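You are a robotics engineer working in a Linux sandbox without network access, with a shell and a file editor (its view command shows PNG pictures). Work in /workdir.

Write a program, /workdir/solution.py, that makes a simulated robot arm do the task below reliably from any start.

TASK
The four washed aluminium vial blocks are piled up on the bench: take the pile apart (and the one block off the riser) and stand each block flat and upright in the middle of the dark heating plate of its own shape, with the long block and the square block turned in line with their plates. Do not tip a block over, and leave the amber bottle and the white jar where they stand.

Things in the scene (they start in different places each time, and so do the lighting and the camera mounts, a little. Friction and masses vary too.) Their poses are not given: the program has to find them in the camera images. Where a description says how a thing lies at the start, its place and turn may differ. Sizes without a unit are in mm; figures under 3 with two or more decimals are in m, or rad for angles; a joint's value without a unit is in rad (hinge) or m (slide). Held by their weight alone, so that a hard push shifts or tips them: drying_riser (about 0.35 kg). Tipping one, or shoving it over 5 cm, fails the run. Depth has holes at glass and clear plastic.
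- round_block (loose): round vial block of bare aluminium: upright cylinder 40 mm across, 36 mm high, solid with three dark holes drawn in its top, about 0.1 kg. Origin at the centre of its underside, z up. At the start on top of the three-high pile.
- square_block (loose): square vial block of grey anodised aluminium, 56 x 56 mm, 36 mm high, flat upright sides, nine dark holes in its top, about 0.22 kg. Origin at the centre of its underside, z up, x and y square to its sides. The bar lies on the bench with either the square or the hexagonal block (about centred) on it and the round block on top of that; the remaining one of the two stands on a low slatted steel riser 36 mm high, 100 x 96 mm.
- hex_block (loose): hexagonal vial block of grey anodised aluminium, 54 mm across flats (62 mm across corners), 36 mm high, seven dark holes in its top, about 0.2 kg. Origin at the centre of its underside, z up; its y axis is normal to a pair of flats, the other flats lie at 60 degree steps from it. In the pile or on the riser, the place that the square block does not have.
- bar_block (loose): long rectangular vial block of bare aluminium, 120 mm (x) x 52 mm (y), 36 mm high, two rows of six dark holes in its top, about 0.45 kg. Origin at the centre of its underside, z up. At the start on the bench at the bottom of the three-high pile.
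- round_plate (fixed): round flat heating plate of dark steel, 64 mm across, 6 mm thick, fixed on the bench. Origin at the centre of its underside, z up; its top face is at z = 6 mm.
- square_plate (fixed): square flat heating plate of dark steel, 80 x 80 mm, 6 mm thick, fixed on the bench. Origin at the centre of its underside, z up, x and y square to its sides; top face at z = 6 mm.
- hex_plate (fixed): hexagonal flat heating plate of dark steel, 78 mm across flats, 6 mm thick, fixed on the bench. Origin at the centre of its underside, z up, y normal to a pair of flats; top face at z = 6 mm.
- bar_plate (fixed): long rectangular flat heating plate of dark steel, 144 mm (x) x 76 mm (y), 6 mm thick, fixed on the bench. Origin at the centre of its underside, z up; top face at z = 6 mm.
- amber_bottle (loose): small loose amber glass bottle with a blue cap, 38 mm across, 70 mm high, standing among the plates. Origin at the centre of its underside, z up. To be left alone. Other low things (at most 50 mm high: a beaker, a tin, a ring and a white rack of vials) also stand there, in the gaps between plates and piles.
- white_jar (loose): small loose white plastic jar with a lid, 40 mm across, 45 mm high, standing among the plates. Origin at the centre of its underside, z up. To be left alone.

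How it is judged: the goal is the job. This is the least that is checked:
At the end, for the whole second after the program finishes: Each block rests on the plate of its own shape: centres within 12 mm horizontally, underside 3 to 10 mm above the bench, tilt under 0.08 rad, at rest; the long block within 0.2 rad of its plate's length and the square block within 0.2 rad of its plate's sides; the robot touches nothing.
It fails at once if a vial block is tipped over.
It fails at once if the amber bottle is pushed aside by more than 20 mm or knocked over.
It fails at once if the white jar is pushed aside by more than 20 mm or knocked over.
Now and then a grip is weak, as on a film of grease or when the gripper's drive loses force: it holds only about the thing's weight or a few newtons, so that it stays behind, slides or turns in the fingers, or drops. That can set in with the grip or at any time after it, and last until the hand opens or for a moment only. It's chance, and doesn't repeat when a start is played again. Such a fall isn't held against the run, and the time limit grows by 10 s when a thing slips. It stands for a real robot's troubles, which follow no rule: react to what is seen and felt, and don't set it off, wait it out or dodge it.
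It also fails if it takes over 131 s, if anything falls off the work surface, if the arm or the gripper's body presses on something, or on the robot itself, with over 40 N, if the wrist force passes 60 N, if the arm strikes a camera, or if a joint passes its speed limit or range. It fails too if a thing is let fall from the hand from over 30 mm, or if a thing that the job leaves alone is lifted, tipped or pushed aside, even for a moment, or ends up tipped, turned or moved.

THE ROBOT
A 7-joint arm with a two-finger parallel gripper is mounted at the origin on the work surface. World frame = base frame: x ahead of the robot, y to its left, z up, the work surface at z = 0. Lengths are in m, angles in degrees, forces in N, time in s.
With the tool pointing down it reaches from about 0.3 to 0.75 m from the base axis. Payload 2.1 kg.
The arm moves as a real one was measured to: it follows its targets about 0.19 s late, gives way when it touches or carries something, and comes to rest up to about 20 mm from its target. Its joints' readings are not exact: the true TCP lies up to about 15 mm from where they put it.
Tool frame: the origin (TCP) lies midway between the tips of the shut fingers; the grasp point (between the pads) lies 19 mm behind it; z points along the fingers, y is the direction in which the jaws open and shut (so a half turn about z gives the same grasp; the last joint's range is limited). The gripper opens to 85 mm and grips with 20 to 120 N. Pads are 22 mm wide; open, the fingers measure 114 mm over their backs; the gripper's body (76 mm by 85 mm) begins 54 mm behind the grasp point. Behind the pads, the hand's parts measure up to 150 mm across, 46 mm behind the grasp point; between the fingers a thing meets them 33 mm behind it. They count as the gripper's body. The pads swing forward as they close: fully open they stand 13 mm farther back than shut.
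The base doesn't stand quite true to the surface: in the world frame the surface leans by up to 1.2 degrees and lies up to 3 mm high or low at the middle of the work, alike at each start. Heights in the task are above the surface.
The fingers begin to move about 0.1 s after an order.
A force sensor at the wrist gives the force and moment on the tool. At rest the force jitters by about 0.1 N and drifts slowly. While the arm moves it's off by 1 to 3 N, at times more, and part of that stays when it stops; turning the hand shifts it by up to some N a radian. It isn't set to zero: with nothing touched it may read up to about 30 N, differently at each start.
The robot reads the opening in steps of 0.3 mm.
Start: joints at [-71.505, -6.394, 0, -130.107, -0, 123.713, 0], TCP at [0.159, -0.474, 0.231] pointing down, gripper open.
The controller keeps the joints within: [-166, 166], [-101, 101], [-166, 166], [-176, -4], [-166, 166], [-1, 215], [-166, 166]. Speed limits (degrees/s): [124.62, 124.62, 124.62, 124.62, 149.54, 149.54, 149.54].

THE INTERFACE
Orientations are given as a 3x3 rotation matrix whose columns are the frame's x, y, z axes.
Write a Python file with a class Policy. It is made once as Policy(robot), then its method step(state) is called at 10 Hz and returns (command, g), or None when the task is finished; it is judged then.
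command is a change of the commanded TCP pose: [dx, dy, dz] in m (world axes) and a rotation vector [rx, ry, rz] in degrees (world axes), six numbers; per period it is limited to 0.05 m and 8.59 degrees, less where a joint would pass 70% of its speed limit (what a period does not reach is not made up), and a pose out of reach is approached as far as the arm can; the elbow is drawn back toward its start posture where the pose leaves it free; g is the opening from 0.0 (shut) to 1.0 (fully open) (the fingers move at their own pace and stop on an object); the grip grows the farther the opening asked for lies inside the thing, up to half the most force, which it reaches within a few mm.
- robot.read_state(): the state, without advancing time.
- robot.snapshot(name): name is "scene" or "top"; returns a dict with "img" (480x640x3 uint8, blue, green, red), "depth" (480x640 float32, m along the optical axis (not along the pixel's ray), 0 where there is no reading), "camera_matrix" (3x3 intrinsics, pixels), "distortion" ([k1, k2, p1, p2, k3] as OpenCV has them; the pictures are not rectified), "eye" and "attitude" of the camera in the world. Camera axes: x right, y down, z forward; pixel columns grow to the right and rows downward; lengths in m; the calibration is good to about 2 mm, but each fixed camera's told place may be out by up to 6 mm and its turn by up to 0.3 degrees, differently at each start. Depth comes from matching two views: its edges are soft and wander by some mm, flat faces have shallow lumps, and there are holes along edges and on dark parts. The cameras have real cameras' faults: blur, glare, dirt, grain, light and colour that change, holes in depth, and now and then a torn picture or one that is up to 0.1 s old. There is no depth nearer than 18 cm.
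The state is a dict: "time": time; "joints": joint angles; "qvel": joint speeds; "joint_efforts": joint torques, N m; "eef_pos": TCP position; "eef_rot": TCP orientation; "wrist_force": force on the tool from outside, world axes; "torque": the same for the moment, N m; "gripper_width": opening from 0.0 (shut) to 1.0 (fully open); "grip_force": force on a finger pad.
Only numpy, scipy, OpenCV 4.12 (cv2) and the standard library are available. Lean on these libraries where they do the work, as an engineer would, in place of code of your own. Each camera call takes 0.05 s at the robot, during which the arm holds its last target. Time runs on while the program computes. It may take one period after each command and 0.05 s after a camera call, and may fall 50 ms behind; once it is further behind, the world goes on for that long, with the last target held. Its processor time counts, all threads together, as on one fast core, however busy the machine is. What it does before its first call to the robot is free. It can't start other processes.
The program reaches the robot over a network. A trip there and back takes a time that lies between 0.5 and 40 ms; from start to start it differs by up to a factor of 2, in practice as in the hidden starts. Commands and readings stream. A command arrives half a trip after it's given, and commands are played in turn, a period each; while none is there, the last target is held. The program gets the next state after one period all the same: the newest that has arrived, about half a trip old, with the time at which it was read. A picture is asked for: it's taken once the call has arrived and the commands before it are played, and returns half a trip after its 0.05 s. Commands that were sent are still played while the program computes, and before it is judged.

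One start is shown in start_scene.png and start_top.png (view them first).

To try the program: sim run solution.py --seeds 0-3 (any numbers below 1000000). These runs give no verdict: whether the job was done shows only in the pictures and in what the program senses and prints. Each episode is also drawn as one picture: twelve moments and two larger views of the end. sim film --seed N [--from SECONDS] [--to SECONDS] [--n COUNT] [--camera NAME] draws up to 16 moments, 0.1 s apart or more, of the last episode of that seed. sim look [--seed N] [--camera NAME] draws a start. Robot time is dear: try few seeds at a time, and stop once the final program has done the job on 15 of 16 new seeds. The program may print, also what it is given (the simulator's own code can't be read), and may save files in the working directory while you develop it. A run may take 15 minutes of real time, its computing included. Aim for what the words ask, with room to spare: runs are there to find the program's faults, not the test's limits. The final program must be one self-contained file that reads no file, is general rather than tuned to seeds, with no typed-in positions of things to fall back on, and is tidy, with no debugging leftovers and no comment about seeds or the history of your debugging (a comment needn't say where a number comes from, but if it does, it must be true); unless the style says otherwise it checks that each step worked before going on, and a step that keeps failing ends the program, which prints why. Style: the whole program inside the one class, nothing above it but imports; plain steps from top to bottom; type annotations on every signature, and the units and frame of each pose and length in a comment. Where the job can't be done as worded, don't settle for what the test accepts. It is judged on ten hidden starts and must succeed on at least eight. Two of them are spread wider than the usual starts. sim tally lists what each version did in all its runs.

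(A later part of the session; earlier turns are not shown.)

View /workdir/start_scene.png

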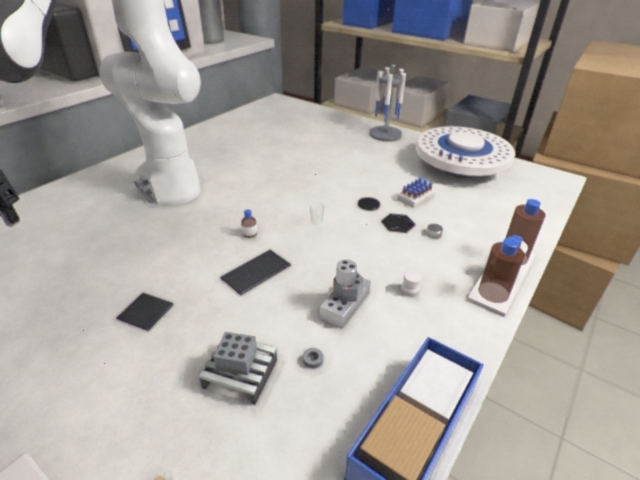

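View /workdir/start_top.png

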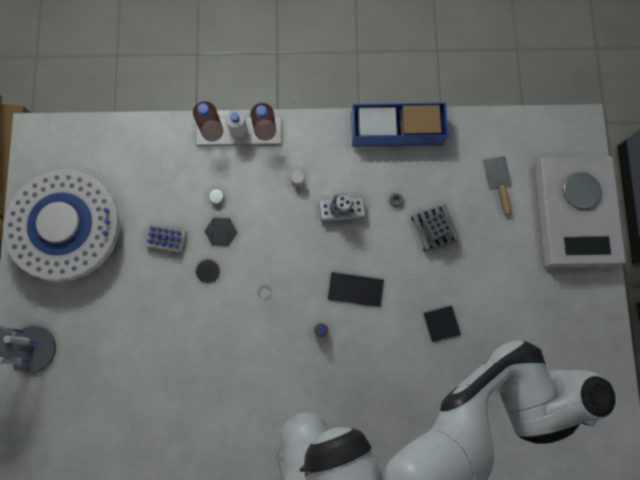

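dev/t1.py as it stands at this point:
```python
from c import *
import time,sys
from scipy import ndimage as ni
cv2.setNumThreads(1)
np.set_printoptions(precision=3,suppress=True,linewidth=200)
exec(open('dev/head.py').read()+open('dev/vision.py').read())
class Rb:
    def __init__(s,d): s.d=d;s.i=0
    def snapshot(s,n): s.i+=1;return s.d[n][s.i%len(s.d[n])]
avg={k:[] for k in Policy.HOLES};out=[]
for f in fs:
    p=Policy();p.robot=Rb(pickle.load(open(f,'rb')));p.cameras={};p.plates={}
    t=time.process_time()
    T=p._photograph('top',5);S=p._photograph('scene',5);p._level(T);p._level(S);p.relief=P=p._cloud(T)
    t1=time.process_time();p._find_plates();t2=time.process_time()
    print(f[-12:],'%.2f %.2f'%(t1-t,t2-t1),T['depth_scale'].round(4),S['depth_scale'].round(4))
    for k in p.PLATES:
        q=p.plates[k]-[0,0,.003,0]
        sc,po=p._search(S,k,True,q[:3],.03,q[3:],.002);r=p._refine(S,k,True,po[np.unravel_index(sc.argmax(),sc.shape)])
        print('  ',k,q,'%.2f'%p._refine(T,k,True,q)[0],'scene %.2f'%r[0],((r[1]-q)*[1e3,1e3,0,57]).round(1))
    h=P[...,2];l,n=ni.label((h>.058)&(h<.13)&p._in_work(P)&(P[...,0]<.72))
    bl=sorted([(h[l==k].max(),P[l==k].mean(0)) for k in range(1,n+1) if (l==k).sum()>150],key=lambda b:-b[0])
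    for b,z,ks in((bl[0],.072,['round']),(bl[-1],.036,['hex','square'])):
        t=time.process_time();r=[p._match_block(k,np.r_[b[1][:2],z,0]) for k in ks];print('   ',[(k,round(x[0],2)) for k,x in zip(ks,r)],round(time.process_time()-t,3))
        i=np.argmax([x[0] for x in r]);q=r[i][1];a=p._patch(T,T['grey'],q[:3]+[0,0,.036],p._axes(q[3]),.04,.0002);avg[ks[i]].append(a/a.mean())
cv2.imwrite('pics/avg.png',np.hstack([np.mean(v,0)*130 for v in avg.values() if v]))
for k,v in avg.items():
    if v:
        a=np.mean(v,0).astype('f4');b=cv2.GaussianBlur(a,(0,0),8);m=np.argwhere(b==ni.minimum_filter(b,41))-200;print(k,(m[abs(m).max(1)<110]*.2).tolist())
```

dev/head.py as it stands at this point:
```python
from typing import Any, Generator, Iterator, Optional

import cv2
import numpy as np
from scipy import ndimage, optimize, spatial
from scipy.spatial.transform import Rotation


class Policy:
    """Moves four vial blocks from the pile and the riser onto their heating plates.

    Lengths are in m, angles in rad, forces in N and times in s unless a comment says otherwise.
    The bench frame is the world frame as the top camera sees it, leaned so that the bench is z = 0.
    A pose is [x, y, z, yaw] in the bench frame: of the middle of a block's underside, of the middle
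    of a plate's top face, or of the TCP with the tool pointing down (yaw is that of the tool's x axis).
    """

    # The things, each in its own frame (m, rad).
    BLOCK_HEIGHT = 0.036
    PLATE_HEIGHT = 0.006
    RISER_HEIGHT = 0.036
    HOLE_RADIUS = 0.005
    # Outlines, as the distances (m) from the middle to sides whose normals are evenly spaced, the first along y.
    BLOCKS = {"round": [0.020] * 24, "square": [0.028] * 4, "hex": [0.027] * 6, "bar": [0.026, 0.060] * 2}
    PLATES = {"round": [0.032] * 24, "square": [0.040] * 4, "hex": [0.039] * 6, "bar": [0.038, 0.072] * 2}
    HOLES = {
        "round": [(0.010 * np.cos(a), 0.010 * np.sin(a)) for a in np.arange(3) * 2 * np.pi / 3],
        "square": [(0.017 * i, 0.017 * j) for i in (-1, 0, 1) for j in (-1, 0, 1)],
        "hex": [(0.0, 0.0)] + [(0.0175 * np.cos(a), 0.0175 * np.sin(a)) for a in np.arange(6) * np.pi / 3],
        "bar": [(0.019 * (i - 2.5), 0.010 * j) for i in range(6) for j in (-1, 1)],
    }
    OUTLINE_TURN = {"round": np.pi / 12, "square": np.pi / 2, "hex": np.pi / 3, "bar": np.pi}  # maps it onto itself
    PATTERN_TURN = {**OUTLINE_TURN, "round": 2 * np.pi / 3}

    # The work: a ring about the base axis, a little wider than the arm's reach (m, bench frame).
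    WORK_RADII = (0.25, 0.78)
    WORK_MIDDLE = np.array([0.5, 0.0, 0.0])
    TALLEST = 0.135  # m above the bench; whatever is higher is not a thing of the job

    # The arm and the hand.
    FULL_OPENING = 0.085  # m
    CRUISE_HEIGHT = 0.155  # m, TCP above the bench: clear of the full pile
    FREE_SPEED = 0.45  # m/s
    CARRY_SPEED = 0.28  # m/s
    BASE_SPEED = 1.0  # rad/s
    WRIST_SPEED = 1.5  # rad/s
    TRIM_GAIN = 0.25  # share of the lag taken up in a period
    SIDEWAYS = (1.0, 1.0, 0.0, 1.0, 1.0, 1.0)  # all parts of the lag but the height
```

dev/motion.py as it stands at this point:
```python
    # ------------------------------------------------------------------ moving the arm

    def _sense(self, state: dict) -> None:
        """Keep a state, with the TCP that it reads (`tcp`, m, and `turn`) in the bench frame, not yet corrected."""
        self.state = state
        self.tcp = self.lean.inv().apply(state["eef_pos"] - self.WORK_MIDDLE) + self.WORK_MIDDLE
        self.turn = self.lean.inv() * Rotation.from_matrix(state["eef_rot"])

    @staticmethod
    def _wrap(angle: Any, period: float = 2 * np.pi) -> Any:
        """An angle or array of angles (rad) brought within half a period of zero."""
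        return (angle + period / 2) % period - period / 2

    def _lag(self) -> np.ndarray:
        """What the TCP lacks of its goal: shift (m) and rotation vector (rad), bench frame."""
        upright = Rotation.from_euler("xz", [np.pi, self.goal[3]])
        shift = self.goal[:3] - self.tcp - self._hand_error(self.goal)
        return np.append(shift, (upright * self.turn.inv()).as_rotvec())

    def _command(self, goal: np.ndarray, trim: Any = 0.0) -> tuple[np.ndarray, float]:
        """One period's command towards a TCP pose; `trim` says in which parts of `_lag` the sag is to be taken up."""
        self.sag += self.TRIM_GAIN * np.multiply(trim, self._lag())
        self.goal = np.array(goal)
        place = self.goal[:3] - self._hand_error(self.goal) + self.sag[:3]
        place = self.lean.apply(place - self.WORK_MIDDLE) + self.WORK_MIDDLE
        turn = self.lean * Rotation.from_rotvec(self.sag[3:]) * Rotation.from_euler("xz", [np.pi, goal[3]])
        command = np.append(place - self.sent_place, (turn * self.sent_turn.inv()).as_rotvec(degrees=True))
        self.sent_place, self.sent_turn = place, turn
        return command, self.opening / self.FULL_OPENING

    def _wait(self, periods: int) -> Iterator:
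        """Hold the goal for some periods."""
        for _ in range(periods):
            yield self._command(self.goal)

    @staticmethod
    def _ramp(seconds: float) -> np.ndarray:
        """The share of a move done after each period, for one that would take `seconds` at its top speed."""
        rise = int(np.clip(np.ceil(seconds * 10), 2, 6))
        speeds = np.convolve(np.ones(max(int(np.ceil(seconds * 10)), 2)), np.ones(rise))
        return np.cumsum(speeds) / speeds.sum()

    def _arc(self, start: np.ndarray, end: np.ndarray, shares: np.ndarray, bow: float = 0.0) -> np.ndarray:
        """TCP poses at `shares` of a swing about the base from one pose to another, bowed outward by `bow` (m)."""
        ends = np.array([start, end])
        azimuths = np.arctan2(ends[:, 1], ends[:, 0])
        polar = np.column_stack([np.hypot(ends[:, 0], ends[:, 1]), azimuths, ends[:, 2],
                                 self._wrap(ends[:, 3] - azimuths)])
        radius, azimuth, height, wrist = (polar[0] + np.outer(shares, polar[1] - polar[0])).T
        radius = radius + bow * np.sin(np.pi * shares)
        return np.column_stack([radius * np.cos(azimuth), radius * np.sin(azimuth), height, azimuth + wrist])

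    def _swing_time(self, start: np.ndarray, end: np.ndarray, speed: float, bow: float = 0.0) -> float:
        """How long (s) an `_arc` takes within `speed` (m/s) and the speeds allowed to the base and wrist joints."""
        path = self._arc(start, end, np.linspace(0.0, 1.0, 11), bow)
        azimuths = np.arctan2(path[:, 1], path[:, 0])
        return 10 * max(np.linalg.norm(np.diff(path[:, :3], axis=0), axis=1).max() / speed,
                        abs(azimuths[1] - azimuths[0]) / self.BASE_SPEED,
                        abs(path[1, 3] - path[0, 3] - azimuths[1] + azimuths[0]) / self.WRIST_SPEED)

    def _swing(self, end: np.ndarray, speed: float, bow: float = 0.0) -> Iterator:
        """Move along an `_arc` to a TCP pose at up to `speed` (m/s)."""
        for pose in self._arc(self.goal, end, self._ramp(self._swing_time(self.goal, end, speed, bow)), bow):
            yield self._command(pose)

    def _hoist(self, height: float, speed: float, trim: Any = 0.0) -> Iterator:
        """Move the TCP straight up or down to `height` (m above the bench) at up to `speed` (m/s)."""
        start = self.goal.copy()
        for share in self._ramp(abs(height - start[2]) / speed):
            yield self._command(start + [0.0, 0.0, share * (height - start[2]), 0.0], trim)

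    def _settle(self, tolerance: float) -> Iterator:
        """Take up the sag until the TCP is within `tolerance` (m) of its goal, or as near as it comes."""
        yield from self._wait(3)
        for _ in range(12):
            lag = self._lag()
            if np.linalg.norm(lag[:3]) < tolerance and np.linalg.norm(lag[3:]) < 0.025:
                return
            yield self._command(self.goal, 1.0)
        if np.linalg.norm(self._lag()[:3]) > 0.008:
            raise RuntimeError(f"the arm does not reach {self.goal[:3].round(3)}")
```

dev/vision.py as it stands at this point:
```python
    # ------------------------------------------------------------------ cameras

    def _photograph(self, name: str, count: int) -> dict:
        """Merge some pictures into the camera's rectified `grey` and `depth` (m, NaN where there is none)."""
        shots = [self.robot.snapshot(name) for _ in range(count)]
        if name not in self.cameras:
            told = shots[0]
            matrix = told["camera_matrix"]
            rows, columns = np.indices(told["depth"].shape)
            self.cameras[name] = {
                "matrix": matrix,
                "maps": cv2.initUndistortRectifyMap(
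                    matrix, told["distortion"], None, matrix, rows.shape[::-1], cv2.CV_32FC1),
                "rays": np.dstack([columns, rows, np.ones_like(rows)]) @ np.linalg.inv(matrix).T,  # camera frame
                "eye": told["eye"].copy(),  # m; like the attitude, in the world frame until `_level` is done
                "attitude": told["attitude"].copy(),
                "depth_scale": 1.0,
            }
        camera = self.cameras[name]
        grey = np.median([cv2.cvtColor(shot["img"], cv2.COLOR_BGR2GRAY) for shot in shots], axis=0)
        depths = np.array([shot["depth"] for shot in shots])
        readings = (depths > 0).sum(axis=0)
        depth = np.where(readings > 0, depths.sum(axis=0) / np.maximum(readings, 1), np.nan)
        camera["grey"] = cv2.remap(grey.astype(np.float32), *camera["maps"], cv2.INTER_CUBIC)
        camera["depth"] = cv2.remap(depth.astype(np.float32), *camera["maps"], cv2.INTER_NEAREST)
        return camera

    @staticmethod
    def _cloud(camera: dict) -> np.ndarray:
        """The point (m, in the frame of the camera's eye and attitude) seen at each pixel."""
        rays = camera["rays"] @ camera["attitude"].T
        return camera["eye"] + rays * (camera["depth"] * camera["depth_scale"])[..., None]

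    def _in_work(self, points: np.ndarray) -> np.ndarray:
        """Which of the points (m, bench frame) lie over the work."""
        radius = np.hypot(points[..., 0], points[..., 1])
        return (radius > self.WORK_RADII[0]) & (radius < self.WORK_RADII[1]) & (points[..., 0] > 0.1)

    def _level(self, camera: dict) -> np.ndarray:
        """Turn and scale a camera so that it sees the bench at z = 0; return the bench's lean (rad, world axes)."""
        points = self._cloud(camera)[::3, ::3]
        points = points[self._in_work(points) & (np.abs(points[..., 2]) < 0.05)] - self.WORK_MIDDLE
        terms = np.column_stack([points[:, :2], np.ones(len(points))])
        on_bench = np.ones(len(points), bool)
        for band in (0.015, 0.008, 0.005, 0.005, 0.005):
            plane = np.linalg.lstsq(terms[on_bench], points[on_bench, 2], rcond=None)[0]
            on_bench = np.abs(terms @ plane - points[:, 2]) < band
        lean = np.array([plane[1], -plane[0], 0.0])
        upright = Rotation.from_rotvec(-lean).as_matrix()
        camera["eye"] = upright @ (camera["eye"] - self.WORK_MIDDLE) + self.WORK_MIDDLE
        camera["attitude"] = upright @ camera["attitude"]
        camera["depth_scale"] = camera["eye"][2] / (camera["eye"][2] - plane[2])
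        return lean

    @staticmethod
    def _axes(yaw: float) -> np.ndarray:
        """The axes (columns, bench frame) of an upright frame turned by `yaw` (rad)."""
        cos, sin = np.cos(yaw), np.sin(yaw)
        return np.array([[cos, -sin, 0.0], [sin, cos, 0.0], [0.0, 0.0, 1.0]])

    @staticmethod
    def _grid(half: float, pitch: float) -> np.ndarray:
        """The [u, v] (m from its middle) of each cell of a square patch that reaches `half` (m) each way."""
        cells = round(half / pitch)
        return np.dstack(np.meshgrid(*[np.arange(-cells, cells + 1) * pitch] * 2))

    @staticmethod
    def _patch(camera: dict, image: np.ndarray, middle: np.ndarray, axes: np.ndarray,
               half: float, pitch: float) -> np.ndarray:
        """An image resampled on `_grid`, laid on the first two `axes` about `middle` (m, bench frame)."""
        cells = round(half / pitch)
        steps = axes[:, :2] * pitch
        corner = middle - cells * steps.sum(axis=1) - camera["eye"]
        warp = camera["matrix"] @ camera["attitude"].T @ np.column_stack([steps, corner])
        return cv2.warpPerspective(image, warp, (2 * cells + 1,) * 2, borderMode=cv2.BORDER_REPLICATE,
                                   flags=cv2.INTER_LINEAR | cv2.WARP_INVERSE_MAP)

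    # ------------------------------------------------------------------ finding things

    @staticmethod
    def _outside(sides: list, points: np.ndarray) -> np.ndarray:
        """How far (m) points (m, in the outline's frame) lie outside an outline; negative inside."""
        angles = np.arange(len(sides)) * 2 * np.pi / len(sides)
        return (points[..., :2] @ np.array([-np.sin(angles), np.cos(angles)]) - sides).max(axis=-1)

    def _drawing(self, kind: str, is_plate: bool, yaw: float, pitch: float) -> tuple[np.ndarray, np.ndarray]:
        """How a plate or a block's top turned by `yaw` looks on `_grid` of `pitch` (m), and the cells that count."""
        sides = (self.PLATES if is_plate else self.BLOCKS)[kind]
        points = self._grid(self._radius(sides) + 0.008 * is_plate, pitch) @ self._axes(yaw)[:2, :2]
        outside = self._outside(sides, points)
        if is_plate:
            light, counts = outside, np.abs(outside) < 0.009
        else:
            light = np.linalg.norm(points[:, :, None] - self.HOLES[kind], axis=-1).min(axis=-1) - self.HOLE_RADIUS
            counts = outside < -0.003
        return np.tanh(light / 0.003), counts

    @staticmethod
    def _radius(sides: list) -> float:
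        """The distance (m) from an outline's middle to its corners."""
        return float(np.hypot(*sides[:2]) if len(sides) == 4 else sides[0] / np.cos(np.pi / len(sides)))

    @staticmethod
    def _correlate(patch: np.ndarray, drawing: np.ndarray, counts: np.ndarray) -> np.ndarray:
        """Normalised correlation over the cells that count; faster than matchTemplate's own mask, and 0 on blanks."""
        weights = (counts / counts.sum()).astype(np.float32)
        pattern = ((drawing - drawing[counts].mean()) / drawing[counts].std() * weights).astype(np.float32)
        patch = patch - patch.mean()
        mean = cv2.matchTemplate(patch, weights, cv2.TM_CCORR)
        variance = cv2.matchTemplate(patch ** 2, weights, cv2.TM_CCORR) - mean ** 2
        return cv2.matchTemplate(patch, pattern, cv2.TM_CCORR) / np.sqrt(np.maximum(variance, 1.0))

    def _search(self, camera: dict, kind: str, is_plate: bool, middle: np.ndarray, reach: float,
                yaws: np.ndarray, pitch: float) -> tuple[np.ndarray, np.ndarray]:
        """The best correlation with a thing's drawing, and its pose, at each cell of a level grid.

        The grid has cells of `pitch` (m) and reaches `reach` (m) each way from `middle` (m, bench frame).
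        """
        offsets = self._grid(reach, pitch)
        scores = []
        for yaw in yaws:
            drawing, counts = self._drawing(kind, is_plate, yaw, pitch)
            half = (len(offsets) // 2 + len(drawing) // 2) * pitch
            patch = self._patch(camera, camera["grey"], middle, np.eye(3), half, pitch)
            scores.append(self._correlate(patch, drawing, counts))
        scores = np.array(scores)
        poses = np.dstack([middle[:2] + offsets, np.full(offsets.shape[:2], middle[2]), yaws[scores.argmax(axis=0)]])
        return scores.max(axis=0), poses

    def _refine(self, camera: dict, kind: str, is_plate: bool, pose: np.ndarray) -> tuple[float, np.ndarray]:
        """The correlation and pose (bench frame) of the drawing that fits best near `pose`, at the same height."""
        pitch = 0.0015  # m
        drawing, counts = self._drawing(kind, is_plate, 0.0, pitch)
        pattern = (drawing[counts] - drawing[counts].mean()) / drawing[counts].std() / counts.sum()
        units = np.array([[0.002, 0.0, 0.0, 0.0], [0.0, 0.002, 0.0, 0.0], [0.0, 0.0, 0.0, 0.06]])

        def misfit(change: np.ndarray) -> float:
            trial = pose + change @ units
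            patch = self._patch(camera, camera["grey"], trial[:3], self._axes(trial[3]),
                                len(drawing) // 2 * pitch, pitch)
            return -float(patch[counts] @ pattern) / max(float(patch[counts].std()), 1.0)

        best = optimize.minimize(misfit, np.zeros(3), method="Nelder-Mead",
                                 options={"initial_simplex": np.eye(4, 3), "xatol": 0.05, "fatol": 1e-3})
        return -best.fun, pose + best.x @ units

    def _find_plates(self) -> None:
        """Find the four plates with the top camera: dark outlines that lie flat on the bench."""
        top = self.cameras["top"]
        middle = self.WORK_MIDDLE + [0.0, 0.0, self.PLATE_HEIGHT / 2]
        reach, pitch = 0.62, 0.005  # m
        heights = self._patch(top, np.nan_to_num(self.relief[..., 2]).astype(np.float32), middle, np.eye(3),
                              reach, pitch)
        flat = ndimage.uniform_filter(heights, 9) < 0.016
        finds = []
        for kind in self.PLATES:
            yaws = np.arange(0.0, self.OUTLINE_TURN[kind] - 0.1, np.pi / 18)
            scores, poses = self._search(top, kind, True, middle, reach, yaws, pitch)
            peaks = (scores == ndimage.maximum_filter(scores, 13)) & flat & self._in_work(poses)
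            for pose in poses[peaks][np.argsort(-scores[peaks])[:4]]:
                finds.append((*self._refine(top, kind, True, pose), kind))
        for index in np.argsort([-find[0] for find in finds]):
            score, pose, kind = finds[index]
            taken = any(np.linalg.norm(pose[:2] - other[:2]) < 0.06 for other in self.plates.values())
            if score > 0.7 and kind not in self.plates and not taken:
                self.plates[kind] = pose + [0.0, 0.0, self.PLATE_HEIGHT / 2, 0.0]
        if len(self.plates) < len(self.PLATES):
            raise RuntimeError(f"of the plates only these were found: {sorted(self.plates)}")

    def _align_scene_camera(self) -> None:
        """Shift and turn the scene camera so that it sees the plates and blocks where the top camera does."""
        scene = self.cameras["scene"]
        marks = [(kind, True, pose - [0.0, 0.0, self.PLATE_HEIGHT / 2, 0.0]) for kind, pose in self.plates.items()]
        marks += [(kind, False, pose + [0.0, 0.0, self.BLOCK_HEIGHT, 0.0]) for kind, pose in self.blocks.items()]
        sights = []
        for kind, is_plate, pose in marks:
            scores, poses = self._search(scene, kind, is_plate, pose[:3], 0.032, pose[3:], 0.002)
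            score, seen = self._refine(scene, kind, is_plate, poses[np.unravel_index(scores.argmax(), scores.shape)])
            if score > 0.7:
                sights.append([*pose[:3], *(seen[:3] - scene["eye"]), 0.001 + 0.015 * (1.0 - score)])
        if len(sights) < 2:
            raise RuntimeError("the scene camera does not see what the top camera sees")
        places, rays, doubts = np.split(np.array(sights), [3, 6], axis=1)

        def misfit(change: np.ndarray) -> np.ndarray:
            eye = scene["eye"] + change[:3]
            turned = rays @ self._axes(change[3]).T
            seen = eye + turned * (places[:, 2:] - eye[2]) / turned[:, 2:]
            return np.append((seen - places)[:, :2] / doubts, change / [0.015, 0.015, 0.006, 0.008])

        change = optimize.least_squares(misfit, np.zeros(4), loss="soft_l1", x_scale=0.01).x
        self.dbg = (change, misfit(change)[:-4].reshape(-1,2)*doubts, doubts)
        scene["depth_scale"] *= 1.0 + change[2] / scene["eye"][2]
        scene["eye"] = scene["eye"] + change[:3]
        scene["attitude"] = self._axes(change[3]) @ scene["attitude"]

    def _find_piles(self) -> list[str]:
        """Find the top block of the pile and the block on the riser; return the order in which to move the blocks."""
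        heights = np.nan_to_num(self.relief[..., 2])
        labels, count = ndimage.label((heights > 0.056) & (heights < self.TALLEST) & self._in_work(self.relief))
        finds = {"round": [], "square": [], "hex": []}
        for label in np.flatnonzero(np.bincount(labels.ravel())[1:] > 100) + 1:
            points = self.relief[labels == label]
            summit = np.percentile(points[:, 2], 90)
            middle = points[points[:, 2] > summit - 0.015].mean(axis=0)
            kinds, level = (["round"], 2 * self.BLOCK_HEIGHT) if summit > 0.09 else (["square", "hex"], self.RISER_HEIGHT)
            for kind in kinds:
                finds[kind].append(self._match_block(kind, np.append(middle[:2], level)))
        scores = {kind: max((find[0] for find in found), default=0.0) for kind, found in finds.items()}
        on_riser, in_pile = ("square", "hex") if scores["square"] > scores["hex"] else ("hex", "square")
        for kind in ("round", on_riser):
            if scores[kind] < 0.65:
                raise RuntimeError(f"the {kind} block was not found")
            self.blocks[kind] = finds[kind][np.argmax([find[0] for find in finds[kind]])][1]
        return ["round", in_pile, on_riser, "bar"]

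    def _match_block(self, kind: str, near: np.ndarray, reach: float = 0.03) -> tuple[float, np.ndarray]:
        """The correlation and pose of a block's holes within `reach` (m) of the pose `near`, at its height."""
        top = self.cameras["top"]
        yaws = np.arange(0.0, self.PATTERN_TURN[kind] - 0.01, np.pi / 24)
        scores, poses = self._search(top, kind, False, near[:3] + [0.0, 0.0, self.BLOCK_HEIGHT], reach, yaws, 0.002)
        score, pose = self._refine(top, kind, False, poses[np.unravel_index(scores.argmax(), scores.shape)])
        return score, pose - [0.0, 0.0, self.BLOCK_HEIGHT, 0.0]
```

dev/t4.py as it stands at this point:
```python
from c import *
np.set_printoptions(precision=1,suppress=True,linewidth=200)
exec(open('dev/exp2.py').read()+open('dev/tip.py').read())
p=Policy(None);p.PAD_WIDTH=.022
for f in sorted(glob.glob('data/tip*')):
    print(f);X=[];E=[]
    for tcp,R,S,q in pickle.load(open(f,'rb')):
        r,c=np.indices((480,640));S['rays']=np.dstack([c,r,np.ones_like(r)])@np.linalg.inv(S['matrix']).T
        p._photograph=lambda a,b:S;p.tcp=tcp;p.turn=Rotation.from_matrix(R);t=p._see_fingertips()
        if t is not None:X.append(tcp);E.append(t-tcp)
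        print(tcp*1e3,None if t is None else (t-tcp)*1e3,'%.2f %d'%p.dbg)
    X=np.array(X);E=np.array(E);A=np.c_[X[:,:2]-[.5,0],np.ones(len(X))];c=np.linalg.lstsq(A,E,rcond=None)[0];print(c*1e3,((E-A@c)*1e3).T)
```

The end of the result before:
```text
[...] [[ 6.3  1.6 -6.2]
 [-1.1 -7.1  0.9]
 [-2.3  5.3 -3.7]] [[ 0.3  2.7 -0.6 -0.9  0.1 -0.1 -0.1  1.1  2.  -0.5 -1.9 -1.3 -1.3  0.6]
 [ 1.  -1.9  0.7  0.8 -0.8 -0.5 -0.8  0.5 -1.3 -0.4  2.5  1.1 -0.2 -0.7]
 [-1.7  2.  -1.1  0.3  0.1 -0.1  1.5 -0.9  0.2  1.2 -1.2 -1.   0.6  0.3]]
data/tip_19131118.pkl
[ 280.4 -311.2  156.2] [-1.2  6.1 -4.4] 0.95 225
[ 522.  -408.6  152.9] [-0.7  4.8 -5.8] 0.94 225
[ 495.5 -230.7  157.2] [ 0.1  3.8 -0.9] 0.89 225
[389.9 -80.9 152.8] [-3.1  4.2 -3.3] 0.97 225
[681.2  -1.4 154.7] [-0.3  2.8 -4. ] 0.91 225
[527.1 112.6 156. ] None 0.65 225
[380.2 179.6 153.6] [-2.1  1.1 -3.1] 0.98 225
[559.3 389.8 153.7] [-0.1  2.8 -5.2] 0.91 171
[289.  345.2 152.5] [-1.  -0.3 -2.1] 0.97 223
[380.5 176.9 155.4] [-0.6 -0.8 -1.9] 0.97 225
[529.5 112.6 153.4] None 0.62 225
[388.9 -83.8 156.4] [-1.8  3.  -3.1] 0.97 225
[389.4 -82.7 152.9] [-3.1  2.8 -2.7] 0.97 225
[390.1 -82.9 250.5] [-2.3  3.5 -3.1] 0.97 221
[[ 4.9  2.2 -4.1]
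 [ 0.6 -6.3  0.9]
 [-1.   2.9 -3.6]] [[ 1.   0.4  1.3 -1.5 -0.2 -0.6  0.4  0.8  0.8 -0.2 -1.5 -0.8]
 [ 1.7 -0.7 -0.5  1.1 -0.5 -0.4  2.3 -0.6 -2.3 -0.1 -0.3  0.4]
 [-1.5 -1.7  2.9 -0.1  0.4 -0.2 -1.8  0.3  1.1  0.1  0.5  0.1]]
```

```bash
cd /workdir; cat >> dev/head.py <<'E'
E
python3 - <<'E'
h=open('dev/head.py').read()
h=h[:h.index('    # The arm and the hand.')]+'''    # The arm and the hand.
    FULL_OPENING = 0.085  # m
    PAD_WIDTH = 0.022  # m
    # Boxes about the open hand: half size along the tool's x and y, and underside above the TCP (m).
    HAND_BOXES = ((0.014, 0.057, 0.0), (0.020, 0.075, 0.035), (0.045, 0.045, 0.070))
    GRIP_HEIGHT = 0.006  # m, TCP above the underside of the block that it holds
    CRUISE_HEIGHT = 0.155  # m, TCP above the bench: clear of the full pile
    CARRY_GAP = 0.040  # m under a carried block: enough even if it has slid down to the fingertips
    FREE_SPEED = 0.40  # m/s
    CARRY_SPEED = 0.28  # m/s
    BASE_SPEED = 1.0  # rad/s
    WRIST_SPEED = 1.4  # rad/s
    WRIST_RANGE = 2.4  # rad each way
    # Share of the lag taken up in a period: x, y, z, then about x, y, z. The tilt goes slowly, as the wrist sticks.
    TRIM = np.array([0.25, 0.25, 0.25, 0.07, 0.07, 0.25])
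    TRIM_SIDEWAYS = TRIM * [1, 1, 0, 1, 1, 1]

    # The job.
    TIME_LIMIT = 131.0  # s
    TRANSFER_TIME = 16.0  # s to allow for moving one block
    TRIES = 5

    def __init__(self, robot: Any) -> None:
        self.robot = robot
        self.cameras: dict[str, dict] = {}
        self.lean = Rotation.identity()  # turns the bench frame into the world frame, about WORK_MIDDLE
        self.hand_fit = np.zeros((3, 3))  # see `_hand_error`
        self.plates: dict[str, np.ndarray] = {}  # poses
        self.blocks: dict[str, np.ndarray] = {}  # poses, as last seen or as expected
        self.relief = np.empty(0)  # the point (m, bench frame) last seen at each top pixel with the arm out of the way
        self.bare_relief = np.empty(0)  # the same without the block that was gripped last
        self.sag = np.zeros(6)  # added to the goal so that the arm gets there: shift (m) and rotation vector (rad)
        self.opening = self.FULL_OPENING  # m, asked of the fingers
        self._sense(robot.read_state())
        self.goal = np.append(self.tcp, self.turn.as_euler("xyz")[2])  # TCP pose
        self.sent_place = self.state["eef_pos"].copy()  # m, commanded TCP in the world frame
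        self.sent_turn = Rotation.from_matrix(self.state["eef_rot"])
        self.steps = self._job()

    def step(self, state: dict) -> Optional[tuple[np.ndarray, float]]:
        """The next command of the job, or None when it is done or has been given up."""
        self._sense(state)
        try:
            return next(self.steps, None)
        except RuntimeError as reason:
            print(f"Stopped at {state['time']:.1f} s: {reason}.")
            return None

'''
open('dev/head.py','w').write(h)
m=open('dev/motion.py').read()
m=m.replace("self.TRIM_GAIN * np.multiply(trim, self._lag())","trim * self._lag()").replace("`trim` says in which parts of `_lag` the sag is to be taken up","`trim` is the share of `_lag` to add to the sag")
m=m.replace("yield self._command(self.goal, 1.0)","yield self._command(self.goal, self.TRIM)").replace("np.linalg.norm(lag[3:]) < 0.025","abs(lag[5]) < 0.02")
m=m.replace("def _settle(self, tolerance: float)","def _settle(self)").replace("within `tolerance` (m) of its goal","within 2 mm of its goal").replace("< tolerance and","< 0.002 and")
m=m.replace('''    def _swing(self, end: np.ndarray, speed: float, bow: float = 0.0) -> Iterator:
        """Move along an `_arc` to a TCP pose at up to `speed` (m/s)."""
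        for pose in self._arc(self.goal, end, self._ramp(self._swing_time(self.goal, end, speed, bow)), bow):
''','''    def _swing(self, end: np.ndarray) -> Iterator:
        """Move the empty hand along an `_arc` to a TCP pose."""
        for pose in self._arc(self.goal, end, self._ramp(self._swing_time(self.goal, end, self.FREE_SPEED))):
''')
m+='''
    def _feel_down(self, height: float, speed: float, limit: float) -> Generator[Any, None, bool]:
        """Lower the TCP to `height` (m above the bench) at `speed` (m/s); True if it met `limit` (N) and stopped."""
        free = []
        for _ in range(3):
            free.append(self.state["wrist_force"][2])
            yield self._command(self.goal, self.TRIM_SIDEWAYS)
        heights = np.append(np.arange(self.goal[2], height, -speed / 10)[1:], [height] * 3)
        for z in heights:
            push = self.state["wrist_force"][2] - np.mean(free)
            if push > limit:
                self.goal[2] -= self._lag()[2]
                yield from self._wait(1)
                return True
            trim = self.TRIM_SIDEWAYS if push < limit / 2 else 0.0
            yield self._command(np.array([*self.goal[:2], z, self.goal[3]]), trim)
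        return False

    def _gap(self) -> float:
        """The distance (m) between the pads."""
        return self.state["gripper_width"] * self.FULL_OPENING

    def _move_fingers(self, opening: float) -> Iterator:
        """Ask for an `opening` (m) and wait until the fingers have stopped."""
        self.opening = opening
        yield from self._wait(3)
        for _ in range(10):
            before = self._gap()
            yield from self._wait(1)
            if abs(self._gap() - before) < 0.0005:
                return
'''
open('dev/motion.py','w').write(m)
v=open('dev/vision.py').read()
v='\n'.join(l for l in v.split('\n') if 'self.dbg' not in l)
v=v.replace('''        return ["round", in_pile, on_riser, "bar"]
''','''        self.blocks[in_pile] = self.blocks["round"] - [0.0, 0.0, self.BLOCK_HEIGHT, 0.0]
        self.blocks["bar"] = self.blocks[in_pile] - [0.0, 0.0, self.BLOCK_HEIGHT, 0.0]
        return ["round", in_pile, on_riser, "bar"]
''')
v=v.replace('''            kinds, level = (["round"], 2 * self.BLOCK_HEIGHT) if summit > 0.09 else (["square", "hex"], self.RISER_HEIGHT)
            for kind in kinds:
''','''            is_pile = summit > 2.5 * self.BLOCK_HEIGHT
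            level = 2 * self.BLOCK_HEIGHT if is_pile else self.RISER_HEIGHT
            for kind in ("round",) if is_pile else ("square", "hex"):
''').replace("scores[kind] < 0.65","scores[kind] < self.LEAST_MATCH").replace("if score > 0.7","if score > self.LEAST_MATCH")
v=v.replace("reach: float = 0.03)","reach: float = 0.036)")
v+='''
    def _top_height(self, pose: np.ndarray) -> float:
        """The height (m above the bench) that the relief shows at the middle of the top of a block at `pose`."""
        middle = pose[:3] + [0.0, 0.0, self.BLOCK_HEIGHT]
        return float(np.median(self._patch(self.cameras["top"], self.relief[..., 2], middle, np.eye(3), 0.01, 0.002)))

    def _spot_block(self, kind: str, near: np.ndarray, reach: float = 0.036) -> tuple[float, np.ndarray]:
        """Like `_match_block`, with a correlation of zero unless the relief shows the block at that height."""
        score, pose = self._match_block(kind, near, reach)
        return score * (abs(self._top_height(pose) - pose[2] - self.BLOCK_HEIGHT) < 0.018), pose

    def _spot_fallen_block(self, kind: str) -> tuple[float, np.ndarray]:
        """The correlation and pose of the best match for a block among the places that have risen since the grip."""
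        risen = self.relief[..., 2] - self.bare_relief[..., 2] > self.BLOCK_HEIGHT / 2
        labels, _ = ndimage.label(risen & (self.relief[..., 0] > 0.0))
        best = (0.0, self.blocks[kind])
        floors = np.array([0.0, self.BLOCK_HEIGHT, 2 * self.BLOCK_HEIGHT]) + self.PLATE_HEIGHT / 2
        for label in np.flatnonzero(np.bincount(labels.ravel())[1:] > 50) + 1:
            points = self.relief[labels == label]
            level = max(np.percentile(points[:, 2], 80) - self.BLOCK_HEIGHT, 0.0)
            floor = floors[np.abs(floors - level).argmin()]
            near = np.append(points[:, :2].mean(axis=0), floor if abs(floor - level) < 0.01 else level)
            score, pose = self._spot_block(kind, near, 0.05)
            if score > best[0]:
                best = (score, pose)
        return best
'''
open('dev/vision.py','w').write(v)
h=open('dev/head.py').read().replace("    TRIES = 5\n","    TRIES = 5\n    LEAST_MATCH = 0.7  # correlation with its drawing at which a thing counts as seen\n")
open('dev/head.py','w').write(h)
t=open('dev/tip.py').read()
t='\n'.join(l for l in t.split('\n') if 'self.dbg' not in l)
t='''    # ------------------------------------------------------------------ where the hand really is

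    def _hand_error(self, place: np.ndarray) -> np.ndarray:
        """Where the cameras see the TCP less where the arm reads it (m, bench frame), near a place or pose."""
        return np.append(place[:2] - self.WORK_MIDDLE[:2], 1.0) @ self.hand_fit

    def _showing_pose(self, place: np.ndarray, backdrop: np.ndarray) -> np.ndarray:
        """A TCP pose near `place` (m, bench frame) that shows the fingers side on against an even `backdrop` image."""
        scene = self.cameras["scene"]
        yaw = np.arctan2(*(scene["eye"] - place)[1::-1])
        axes = self._axes(yaw)[:, [1, 2, 0]]
        places = place + np.pad(self._grid(0.04, 0.02).reshape(-1, 2), ((0, 0), (0, 1)))
        patches = [self._patch(scene, backdrop, spot + [0.0, 0.0, 0.01], axes, 0.036, 0.003) for spot in places]
        return np.append(places[np.argmin([patch.std() / (patch.mean() + 1.0) for patch in patches])], yaw)

'''+t
open('dev/tip.py','w').write(t)
E
cat > dev/job.py <<'E'
    # ------------------------------------------------------------------ the job

    def _job(self) -> Iterator:
        """The whole job, one command at a time."""
        order = yield from self._survey()
        yield from self._calibrate_hand()
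        for done, kind in enumerate(order):
            still_to_move = order[done + 1:]
            yield from self._deliver(kind, still_to_move[:1] or order, 0.005, len(still_to_move))
        for kind in order:
            yield from self._deliver(kind, order, 0.008, 0)
        print(f"All four blocks stand on their plates at {self.state['time']:.1f} s.")

    def _survey(self) -> Generator[Any, None, list[str]]:
        """Find the bench, the plates and the piles; return the order in which to move the blocks."""
        self.opening = 0.0
        yield from self._swing(self._aside())
        for tries_left in (2, 1, 0):
            yield from self._wait(3)
            self.cameras, self.plates, self.blocks = {}, {}, {}
            top, scene = self._photograph("top", 5), self._photograph("scene", 3)
            self.lean = Rotation.from_rotvec((self._level(top) + self._level(scene)) / 2)
            self.relief = self._cloud(top)
            try:
                self._find_plates()
                order = self._find_piles()
                self._align_scene_camera()
                break
            except RuntimeError:
                if not tries_left:
                    raise
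        self._fill_relief()
        return order

    def _calibrate_hand(self) -> Iterator:
        """Show the shut fingers to the scene camera across the work, and fit `hand_fit` to what it sees."""
        backdrop = self.cameras["scene"]["grey"]
        stations = [(0.44, -0.8), (0.63, -0.45), (0.44, -0.15), (0.63, 0.15), (0.60, 0.6), (0.44, 0.75)]  # m, rad
        sights = []
        for count, (radius, azimuth) in enumerate(stations + stations[-2::-1]):
            if count >= len(stations) and len(sights) >= 4:
                break
            yield from self._swing(self._showing_pose(self._polar(radius, azimuth)[:3], backdrop))
            yield from self._wait(5)
            seen = self._see_fingertips()
            if seen is not None:
                sights.append([*(seen - self.WORK_MIDDLE)[:2], 1.0, *(seen - self.tcp)])
        if len(sights) < 4:
            raise RuntimeError("the scene camera does not find the fingertips")
        terms, errors = np.hsplit(np.array(sights), 2)

        def misfit(fit: np.ndarray) -> np.ndarray:
            # Sightings are good to about 1.5 mm, and the error changes by about 10 mm a metre.
            return np.append((terms @ fit.reshape(3, 3) - errors) / 0.0015, fit[:6] / 0.01)

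        start = np.append(np.zeros(6), np.median(errors, axis=0))
        fit = optimize.least_squares(misfit, start, loss="soft_l1", x_scale=0.01).x
        if np.median(np.linalg.norm(terms @ fit.reshape(3, 3) - errors, axis=1)) > 0.006:
            raise RuntimeError("the sightings of the fingertips do not agree")
        self.hand_fit = fit.reshape(3, 3)
        self.goal[:3] += self._hand_error(self.goal)

    def _deliver(self, kind: str, watched: list[str], tolerance: float, blocks_after: int) -> Iterator:
        """Move a block until it is seen within `tolerance` (m) of its plate's middle; keep the `watched` in view."""
        plate = self.plates[kind]
        aim_off = np.zeros(4)  # m, bench frame; makes up for a miss along the jaws, which a new grip would repeat
        jaws = np.zeros(3)  # direction of the jaws when the block was last set down
        for tries_left in range(self.TRIES, -1, -1):
            yield from self._locate(kind)
            miss = self.blocks[kind] - plate
            distance = np.linalg.norm(miss[:2])
            twist = abs(self._wrap(miss[3], self.OUTLINE_TURN[kind])) if kind in ("square", "bar") else 0.0
            spare_time = self.TIME_LIMIT - self.state["time"] - (blocks_after + 1) * self.TRANSFER_TIME
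            slack = 1.0 if tries_left and spare_time > 0.0 else 0.01 / tolerance
            if distance < tolerance * slack and twist < 0.08 * slack and abs(miss[2]) < 0.01:
                print(f"The {kind} block is {distance * 1000:.1f} mm and {twist:.3f} rad off its plate's middle.")
                return
            if not tries_left:
                raise RuntimeError(f"the {kind} block is not on its plate after {self.TRIES} tries")
            if distance < 0.015:
                aim_off[:3] -= jaws * (miss[:3] @ jaws)
            placed = (yield from self._pick(kind, aim_off)) and (yield from self._place(kind, aim_off))
            jaws = self._axes(self.goal[3])[:, 1] * placed
            yield from self._hoist(self.CRUISE_HEIGHT, 0.2)
            yield from self._look(self._viewing_pose([*watched, kind]) if placed else self._aside())

    def _locate(self, kind: str) -> Iterator:
        """Find a block in the last top picture where it is expected, or else wherever it has fallen."""
        for _ in range(3):
            score, pose = self._spot_block(kind, self.blocks[kind])
            if score < self.LEAST_MATCH:
                score, pose = self._spot_fallen_block(kind)
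            if score > self.LEAST_MATCH:
                self.blocks[kind] = pose
                return
            yield from self._look(self._aside())
        raise RuntimeError(f"the {kind} block is not seen standing upright anywhere")

    def _pick(self, kind: str, aim_off: np.ndarray) -> Generator[Any, None, bool]:
        """Grip a block from above, aiming off by `aim_off` (m, bench frame); True if the fingers hold it."""
        block = self.blocks[kind]
        width = 2 * self.BLOCKS[kind][0]
        self._erase_from_relief(kind)
        grip = self._grip_pose(kind, block) + aim_off
        self.opening = width + 0.026
        yield from self._swing(np.array([*grip[:2], self.CRUISE_HEIGHT, grip[3]]))
        yield from self._wait(2)
        yield from self._hoist(block[2] + self.BLOCK_HEIGHT + 0.012, 0.15, self.TRIM_SIDEWAYS)
        yield from self._settle()
        if (yield from self._feel_down(grip[2], 0.07, 8.0)):
            print(f"The fingers met something on the way down to the {kind} block.")
            return False
        yield from self._move_fingers(0.0)
        if abs(self._gap() - width) > 0.005 or self.state["grip_force"] < 15.0:
            print(f"Bad grip on the {kind} block: {self._gap() * 1000:.0f} mm, {self.state['grip_force']:.0f} N.")
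            yield from self._move_fingers(width + 0.026)
            return False
        return True

    def _place(self, kind: str, aim_off: np.ndarray) -> Generator[Any, None, bool]:
        """Carry the gripped block to its plate and set it down, aiming off by `aim_off` (m); False if it is lost."""
        width = 2 * self.BLOCKS[kind][0]
        target = self._grip_pose(kind, self.plates[kind]) + aim_off
        route = self._route(kind, target)
        yield from self._hoist(route[0, 2], 0.1, self.TRIM_SIDEWAYS)
        yield from self._wait(2)
        for pose in route:
            if self._gap() < width / 2:
                break
            yield self._command(pose)
        else:
            yield from self._wait(2)
            yield from self._hoist(target[2] + 0.032, 0.12, self.TRIM_SIDEWAYS)
            yield from self._settle()
        touched = self._gap() > width / 2 and (yield from self._feel_down(target[2] - 0.010, 0.03, 5.0))
        if self._gap() < width / 2:
            print(f"The {kind} block slipped out of the fingers at {self.state['time']:.1f} s.")
            return False
        if not touched:
            print(f"The {kind} block was not felt to touch its plate.")
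        yield from self._move_fingers(width + 0.02)
        self.blocks[kind] = self.plates[kind].copy()
        return True

    def _look(self, pose: np.ndarray) -> Iterator:
        """Move the TCP to a pose, take a top picture and bring the relief up to date where the arm leaves it free."""
        yield from self._swing(pose)
        yield from self._wait(2)
        points = self._cloud(self._photograph("top", 3))
        hidden = ndimage.maximum_filter(points[..., 2] > self.TALLEST, 17) | np.isnan(points[..., 2])
        self.relief[~hidden] = points[~hidden]

    # ------------------------------------------------------------------ planning

    def _polar(self, radius: float, azimuth: float, wrist: float = 0.0) -> np.ndarray:
        """The TCP pose at cruising height at `radius` (m) and `azimuth` (rad) from the base, turned by `wrist` more."""
        return np.array([radius * np.cos(azimuth), radius * np.sin(azimuth), self.CRUISE_HEIGHT, azimuth + wrist])

    def _wrist(self) -> float:
        """The goal's yaw less its azimuth (rad), which is what the last joint has to turn."""
        return float(self._wrap(self.goal[3] - np.arctan2(self.goal[1], self.goal[0])))

    def _aside(self) -> np.ndarray:
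        """A TCP pose to the right of the base, from which the arm hides none of the work."""
        return self._polar(0.42, -1.5, self._wrist()) + [0.0, 0.0, 0.05, 0.0]

    def _viewing_pose(self, kinds: list[str]) -> np.ndarray:
        """The TCP pose that hides none of some blocks from the top camera with the least detour to the first."""
        eye = self.cameras["top"]["eye"]
        sites = np.array([self.blocks[kind][:2] for kind in kinds])
        sight_lines = np.vstack([sites + (eye[:2] - sites) * height / eye[2] for height in (0.15, 0.45, 0.7)])
        onward = self._polar(np.hypot(*sites[0]), np.arctan2(*sites[0, ::-1]), self._wrist())
        poses = [self._aside()]
        for radius in (0.34, 0.42, 0.5):
            for azimuth in np.arange(-1.3, 1.35, 0.1):
                pose = self._polar(radius, azimuth, self._wrist())
                along = np.clip(sight_lines @ pose[:2] / radius ** 2, 0.0, 1.0)
                if np.linalg.norm(sight_lines - np.outer(along, pose[:2]), axis=1).min() > 0.19:
                    poses.append(pose)
        return poses[np.argmin([self._swing_time(self.goal, pose, self.FREE_SPEED)
                                + self._swing_time(pose, onward, self.FREE_SPEED) for pose in poses])]

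    def _fill_relief(self) -> None:
        """Fill the relief's holes: level with the plates on them, and elsewhere as high as glassware may stand."""
        top = self.cameras["top"]
        holes = np.isnan(self.relief[..., 2])
        rays = top["rays"][holes] @ top["attitude"].T
        on_bench = top["eye"] - rays * top["eye"][2] / rays[:, 2:]
        heights = np.full((len(rays), 1), 0.05)
        for kind, pose in self.plates.items():
            heights[self._outside(self.PLATES[kind], (on_bench - pose[:3]) @ self._axes(pose[3])) < 0.005] = pose[2]
        self.relief[holes] = on_bench + rays * heights / rays[:, 2:]
        self.bare_relief = self.relief.copy()

    def _erase_from_relief(self, kind: str) -> None:
        """Make `bare_relief` the relief as it will be once a block is lifted."""
        pose = self.blocks[kind]
        near = np.linalg.norm(self.relief[..., :2] - pose[:2], axis=-1) < 0.1
        points = self.relief[near]
        under = self._outside(self.BLOCKS[kind], (points - pose[:3]) @ self._axes(pose[3])) < 0.014
        points[under, 2] = np.minimum(points[under, 2], pose[2])
        self.bare_relief = self.relief.copy()
        self.bare_relief[near] = points

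    def _obstacles(self, floor: float) -> np.ndarray:
        """The points (m, bench frame) of the things around the work that stand higher than `floor` (m)."""
        points = self.bare_relief[::2, ::2].reshape(-1, 3)
        return points[(points[:, 2] > floor) & (points[:, 2] < 0.2) & (points[:, 0] > 0.1)
                      & (np.hypot(points[:, 0], points[:, 1]) > 0.2)]

    def _grip_pose(self, kind: str, pose: np.ndarray) -> np.ndarray:
        """The TCP pose across two sides of a block at `pose` with most room for the hand and least turn of the wrist."""
        place = pose[:3] + [0.0, 0.0, self.GRIP_HEIGHT]
        azimuth = np.arctan2(pose[1], pose[0])
        wrists = self._wrap(pose[3] - azimuth + np.arange(0.0, 2 * np.pi - 0.01, self.OUTLINE_TURN[kind]))
        wrists = wrists[np.abs(wrists) < self.WRIST_RANGE]
        points = self._obstacles(max(pose[2], self.PLATE_HEIGHT) + 0.008) - place
        points = points[np.hypot(points[:, 0], points[:, 1]) < 0.13]
        costs = []
        for wrist in wrists:
            x, y, z = (points @ self._axes(azimuth + wrist)).T
            room = min(np.max([np.abs(x) - half_x, np.abs(y) - half_y, underside - z], axis=0).min(initial=0.035)
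                       for half_x, half_y, underside in self.HAND_BOXES)
            costs.append(-room / 0.005 + abs(wrist - self._wrist()) + 0.3 * abs(wrist))
        return np.append(place, azimuth + wrists[np.argmin(costs)])

    def _route(self, kind: str, target: np.ndarray) -> np.ndarray:
        """TCP poses, one a period, that carry a block to above `target`: low, and over free bench where possible."""
        points = self._obstacles(0.014)
        tree = spatial.KDTree(points[:, :2])
        radii = np.hypot(*np.array([self.goal, target]).T[:2])
        best_cost, best = np.inf, None
        for bow in (0.0, -0.04, 0.04, -0.08, 0.08, -0.13, 0.13, -0.2):
            seconds = self._swing_time(self.goal, target, self.CARRY_SPEED, bow)
            route = self._arc(self.goal, target, np.append(0.0, self._ramp(seconds)), bow)
            reach = np.hypot(route[:, 0], route[:, 1])
            if reach.min() < min(0.33, *radii) - 0.001 or reach.max() > max(0.70, *radii) + 0.001:
                continue
            under_block, under_hand = (
                np.array([points[near, 2].max(initial=self.PLATE_HEIGHT)
                          for near in tree.query_ball_point(route[:, :2], radius)])
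                for radius in (self._radius(self.BLOCKS[kind]) + 0.035, 0.11))
            needed = np.maximum(under_block + self.CARRY_GAP + self.GRIP_HEIGHT, under_hand)
            needed[0] = max(needed[0], self.goal[2] + self.CARRY_GAP)
            periods_apart = np.abs(np.subtract.outer(*[np.arange(len(route))] * 2))
            route[:, 2] = (needed - 0.01 * np.maximum(periods_apart - 1, 0)).max(axis=1)
            cost = seconds + 5.0 * np.sum(under_block - self.PLATE_HEIGHT)
            if cost < best_cost:
                best_cost, best = cost, route
        return best
E
python3 - <<'E'
v=open('/workdir/dev/vision.py').read()
v=v.replace('''for kind, pose in self.blocks.items()]
        sights''','''for kind, pose in self.blocks.items()
                  if pose[2] > 0.0]
        sights''') if False else v
open('/workdir/solution.py','w').write('\n'.join(open('/workdir/dev/%s.py'%n).read().rstrip('\n')+'\n' for n in('head','job','motion','tip','vision')))
E
cat > dev/dbg_tail.py <<'E'

Base=Policy
class Policy(Base):
    def __init__(s,r):
        s.log=[];s.pics=[];s.tips=[];super().__init__(r)
    def step(s,st):
        try: o=super().step(st)
        except Exception:
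            s.dump();raise
        g=s.steps;n=[]
        while g is not None and getattr(g,'gi_frame',None): n.append(g.gi_code.co_name);g=g.gi_yieldfrom
        s.log.append(dict(t=st['time'],goal=s.goal.copy(),lag=s._lag(),sag=s.sag.copy(),f=st['wrist_force'],m=st['torque'],w=s._gap(),gf=st['grip_force'],n='/'.join(n[1:]),q=st['joints']))
        if o is None or st['time']>128 and len(s.log)%10==0: s.dump()
        return o
    def dump(s):
        import pickle
        pickle.dump(dict(log=s.log,pics=s.pics,plates=s.plates),open('/workdir/data/run_%s.pkl'%s.tag,'wb'))
    def _photograph(s,n,c):
        r=super()._photograph(n,c)
        if not s.pics: s.tag='%08d'%(abs(r['eye'][0])*1e8%1e8);print('tag',s.tag)
        if n=='top' and len(s.pics)<16: s.pics.append({k:v for k,v in r.items() if k not in('maps','rays')})
        return r
    def _see_fingertips(s):
        r=super()._see_fingertips();s.tips.append(None if r is None else (r,r-s.tcp));return r
    def _calibrate_hand(s):
        yield from super()._calibrate_hand()
        print('cal %.1f'%s.state['time'],(s.hand_fit[2]*1e3).round(1),[None if t is None else round(float(np.linalg.norm(t[1]-s._hand_error(t[0])))*1e3,1) for t in s.tips])
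    def _spot_block(s,k,near,reach=.036):
        r=super()._spot_block(k,near,reach)
        if not (s.state['time']>60 and r[0]>.85 and abs(near[2]-.006)<1e-6): print('  spot %.1f %s %.2f'%(s.state['time'],k,r[0]),r[1].round(3),'dz %.0f'%((s._top_height(r[1])-r[1][2]-.036)*1e3))
        return r
    def _feel_down(s,h,v,l):
        r=yield from super()._feel_down(h,v,l)
        if v<.05: print('  touch',r,'z %.1f'%((s.goal[2]-.012)*1e3),(s._lag()*[1e3,1e3,1e3,57,57,57]).round(1))
        return r
E
python3 - <<'E'
s=open('/workdir/solution.py').read()
a='''        self.blocks[in_pile] = self.blocks["round"] - [0.0, 0.0, self.BLOCK_HEIGHT, 0.0]
        self.blocks["bar"] = self.blocks[in_pile] - [0.0, 0.0, self.BLOCK_HEIGHT, 0.0]
'''
s=s.replace(a,'').replace('''        self._fill_relief()
        return order''','''        self._fill_relief()
        self.blocks[order[1]] = self.blocks["round"] - [0.0, 0.0, self.BLOCK_HEIGHT, 0.0]
        self.blocks["bar"] = self.blocks["round"] - [0.0, 0.0, 2 * self.BLOCK_HEIGHT, 0.0]
        return order''')
open('/workdir/solution.py','w').write(s)
E
cat > dev/r.sh <<'E'
cd /workdir; cat solution.py dev/dbg_tail.py > dev/dbg.py; sim run dev/dbg.py --seeds $1
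E
sh dev/r.sh 0
```

```text
seed 0: ran (83.49 s, 0.57 s of it while the program computed)
  peaks (forces smoothed over 0.04 s; joint_speed as a share of its limit): {'wrist_N': 12.49, 'joint_speed': 0.44}
  printed:
    tag 20033090
    cal 12.1 [-2.3  5.1 -3.4] [1.2, 2.4, 1.8, 0.9, 0.6, 1.9]
      spot 12.1 round 0.97 [ 0.534 -0.004  0.072  0.722] dz -1
      touch False z -10.0 [  2.9  -1.3 -13.1  -0.1   0.   -0. ]
    The round block was not felt to touch its plate.
      spot 26.9 round 0.98 [ 0.626 -0.286  0.006  1.837] dz -4
    The round block is 2.6 mm and 0.000 rad off its plate's middle.
      spot 26.9 hex 0.77 [ 0.536 -0.001  0.036  0.579] dz 2
    Bad grip on the hex block: 60 mm, 65 N.
      spot 36.6 hex 0.78 [ 0.534 -0.001  0.036  0.581] dz 3
    Bad grip on the hex block: 60 mm, 65 N.
      spot 47.5 hex 0.78 [ 0.53  -0.001  0.036  0.578] dz 5
    Bad grip on the hex block: 60 mm, 65 N.
      spot 58.1 hex 0.75 [ 0.528 -0.001  0.036  0.59 ] dz 1
    Bad grip on the hex block: 60 mm, 65 N.
      spot 69.1 hex 0.72 [ 0.524 -0.001  0.036  0.597] dz 2
    Bad grip on the hex block: 60 mm, 65 N.
      spot 79.7 hex 0.69 [ 0.522 -0.002  0.036  0.603] dz 4
      spot 79.7 hex 0.00 [ 1.094 -0.284  0.003  0.534] dz -797
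      spot 79.7 hex 0.00 [ 1.204 -0.096  0.003  0.563] dz -801
      spot 79.7 hex 0.00 [ 1.243  0.048  0.003 -0.004] dz -791
      spot 79.7 hex 0.00 [ 1.094 -0.526  0.003  0.539] dz -784
      spot 79.7 hex 0.00 [1.201 1.121 0.003 0.506] dz -797
      spot 79.7 hex 0.00 [ 0.819 -0.931  0.003  0.159] dz -624
      spot 79.7 hex 0.69 [ 0.522 -0.002  0.039  0.604] dz 1
      spot 80.5 hex 0.69 [ 0.522 -0.002  0.036  0.604] dz 2
      spot 80.5 hex 0.00 [ 1.083 -0.895  0.003  0.012] dz -790
      spot 80.5 hex 0.00 [1.099 0.871 0.003 0.51 ] dz -790
      spot 80.5 hex 0.00 [ 0.821 -0.972  0.003  0.494] dz -629
      spot 80.5 hex 0.29 [0.743 0.698 0.039 0.242] dz -11
      spot 80.5 hex 0.69 [ 0.522 -0.002  0.039  0.602] dz -1
      spot 81.2 hex 0.69 [ 0.522 -0.002  0.036  0.607] dz 4
      spot 81.2 hex 0.00 [ 1.083 -0.895  0.003  0.018] dz -797
      spot 81.2 hex 0.00 [1.284 0.624 0.003 0.56 ] dz -793
      spot 81.2 hex 0.00 [ 0.966  0.41   0.003 -0.051] dz -781
      spot 81.2 hex 0.69 [ 0.522 -0.002  0.039  0.599] dz 1
      spot 81.2 hex 0.00 [ 0.529 -1.01   0.003  0.503] dz -740
    Stopped at 82.0 s: the hex block is not seen standing upright anywhere.
seed 0 drawn, picture: /workdir/pics/film_20_0.png
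1 run
```

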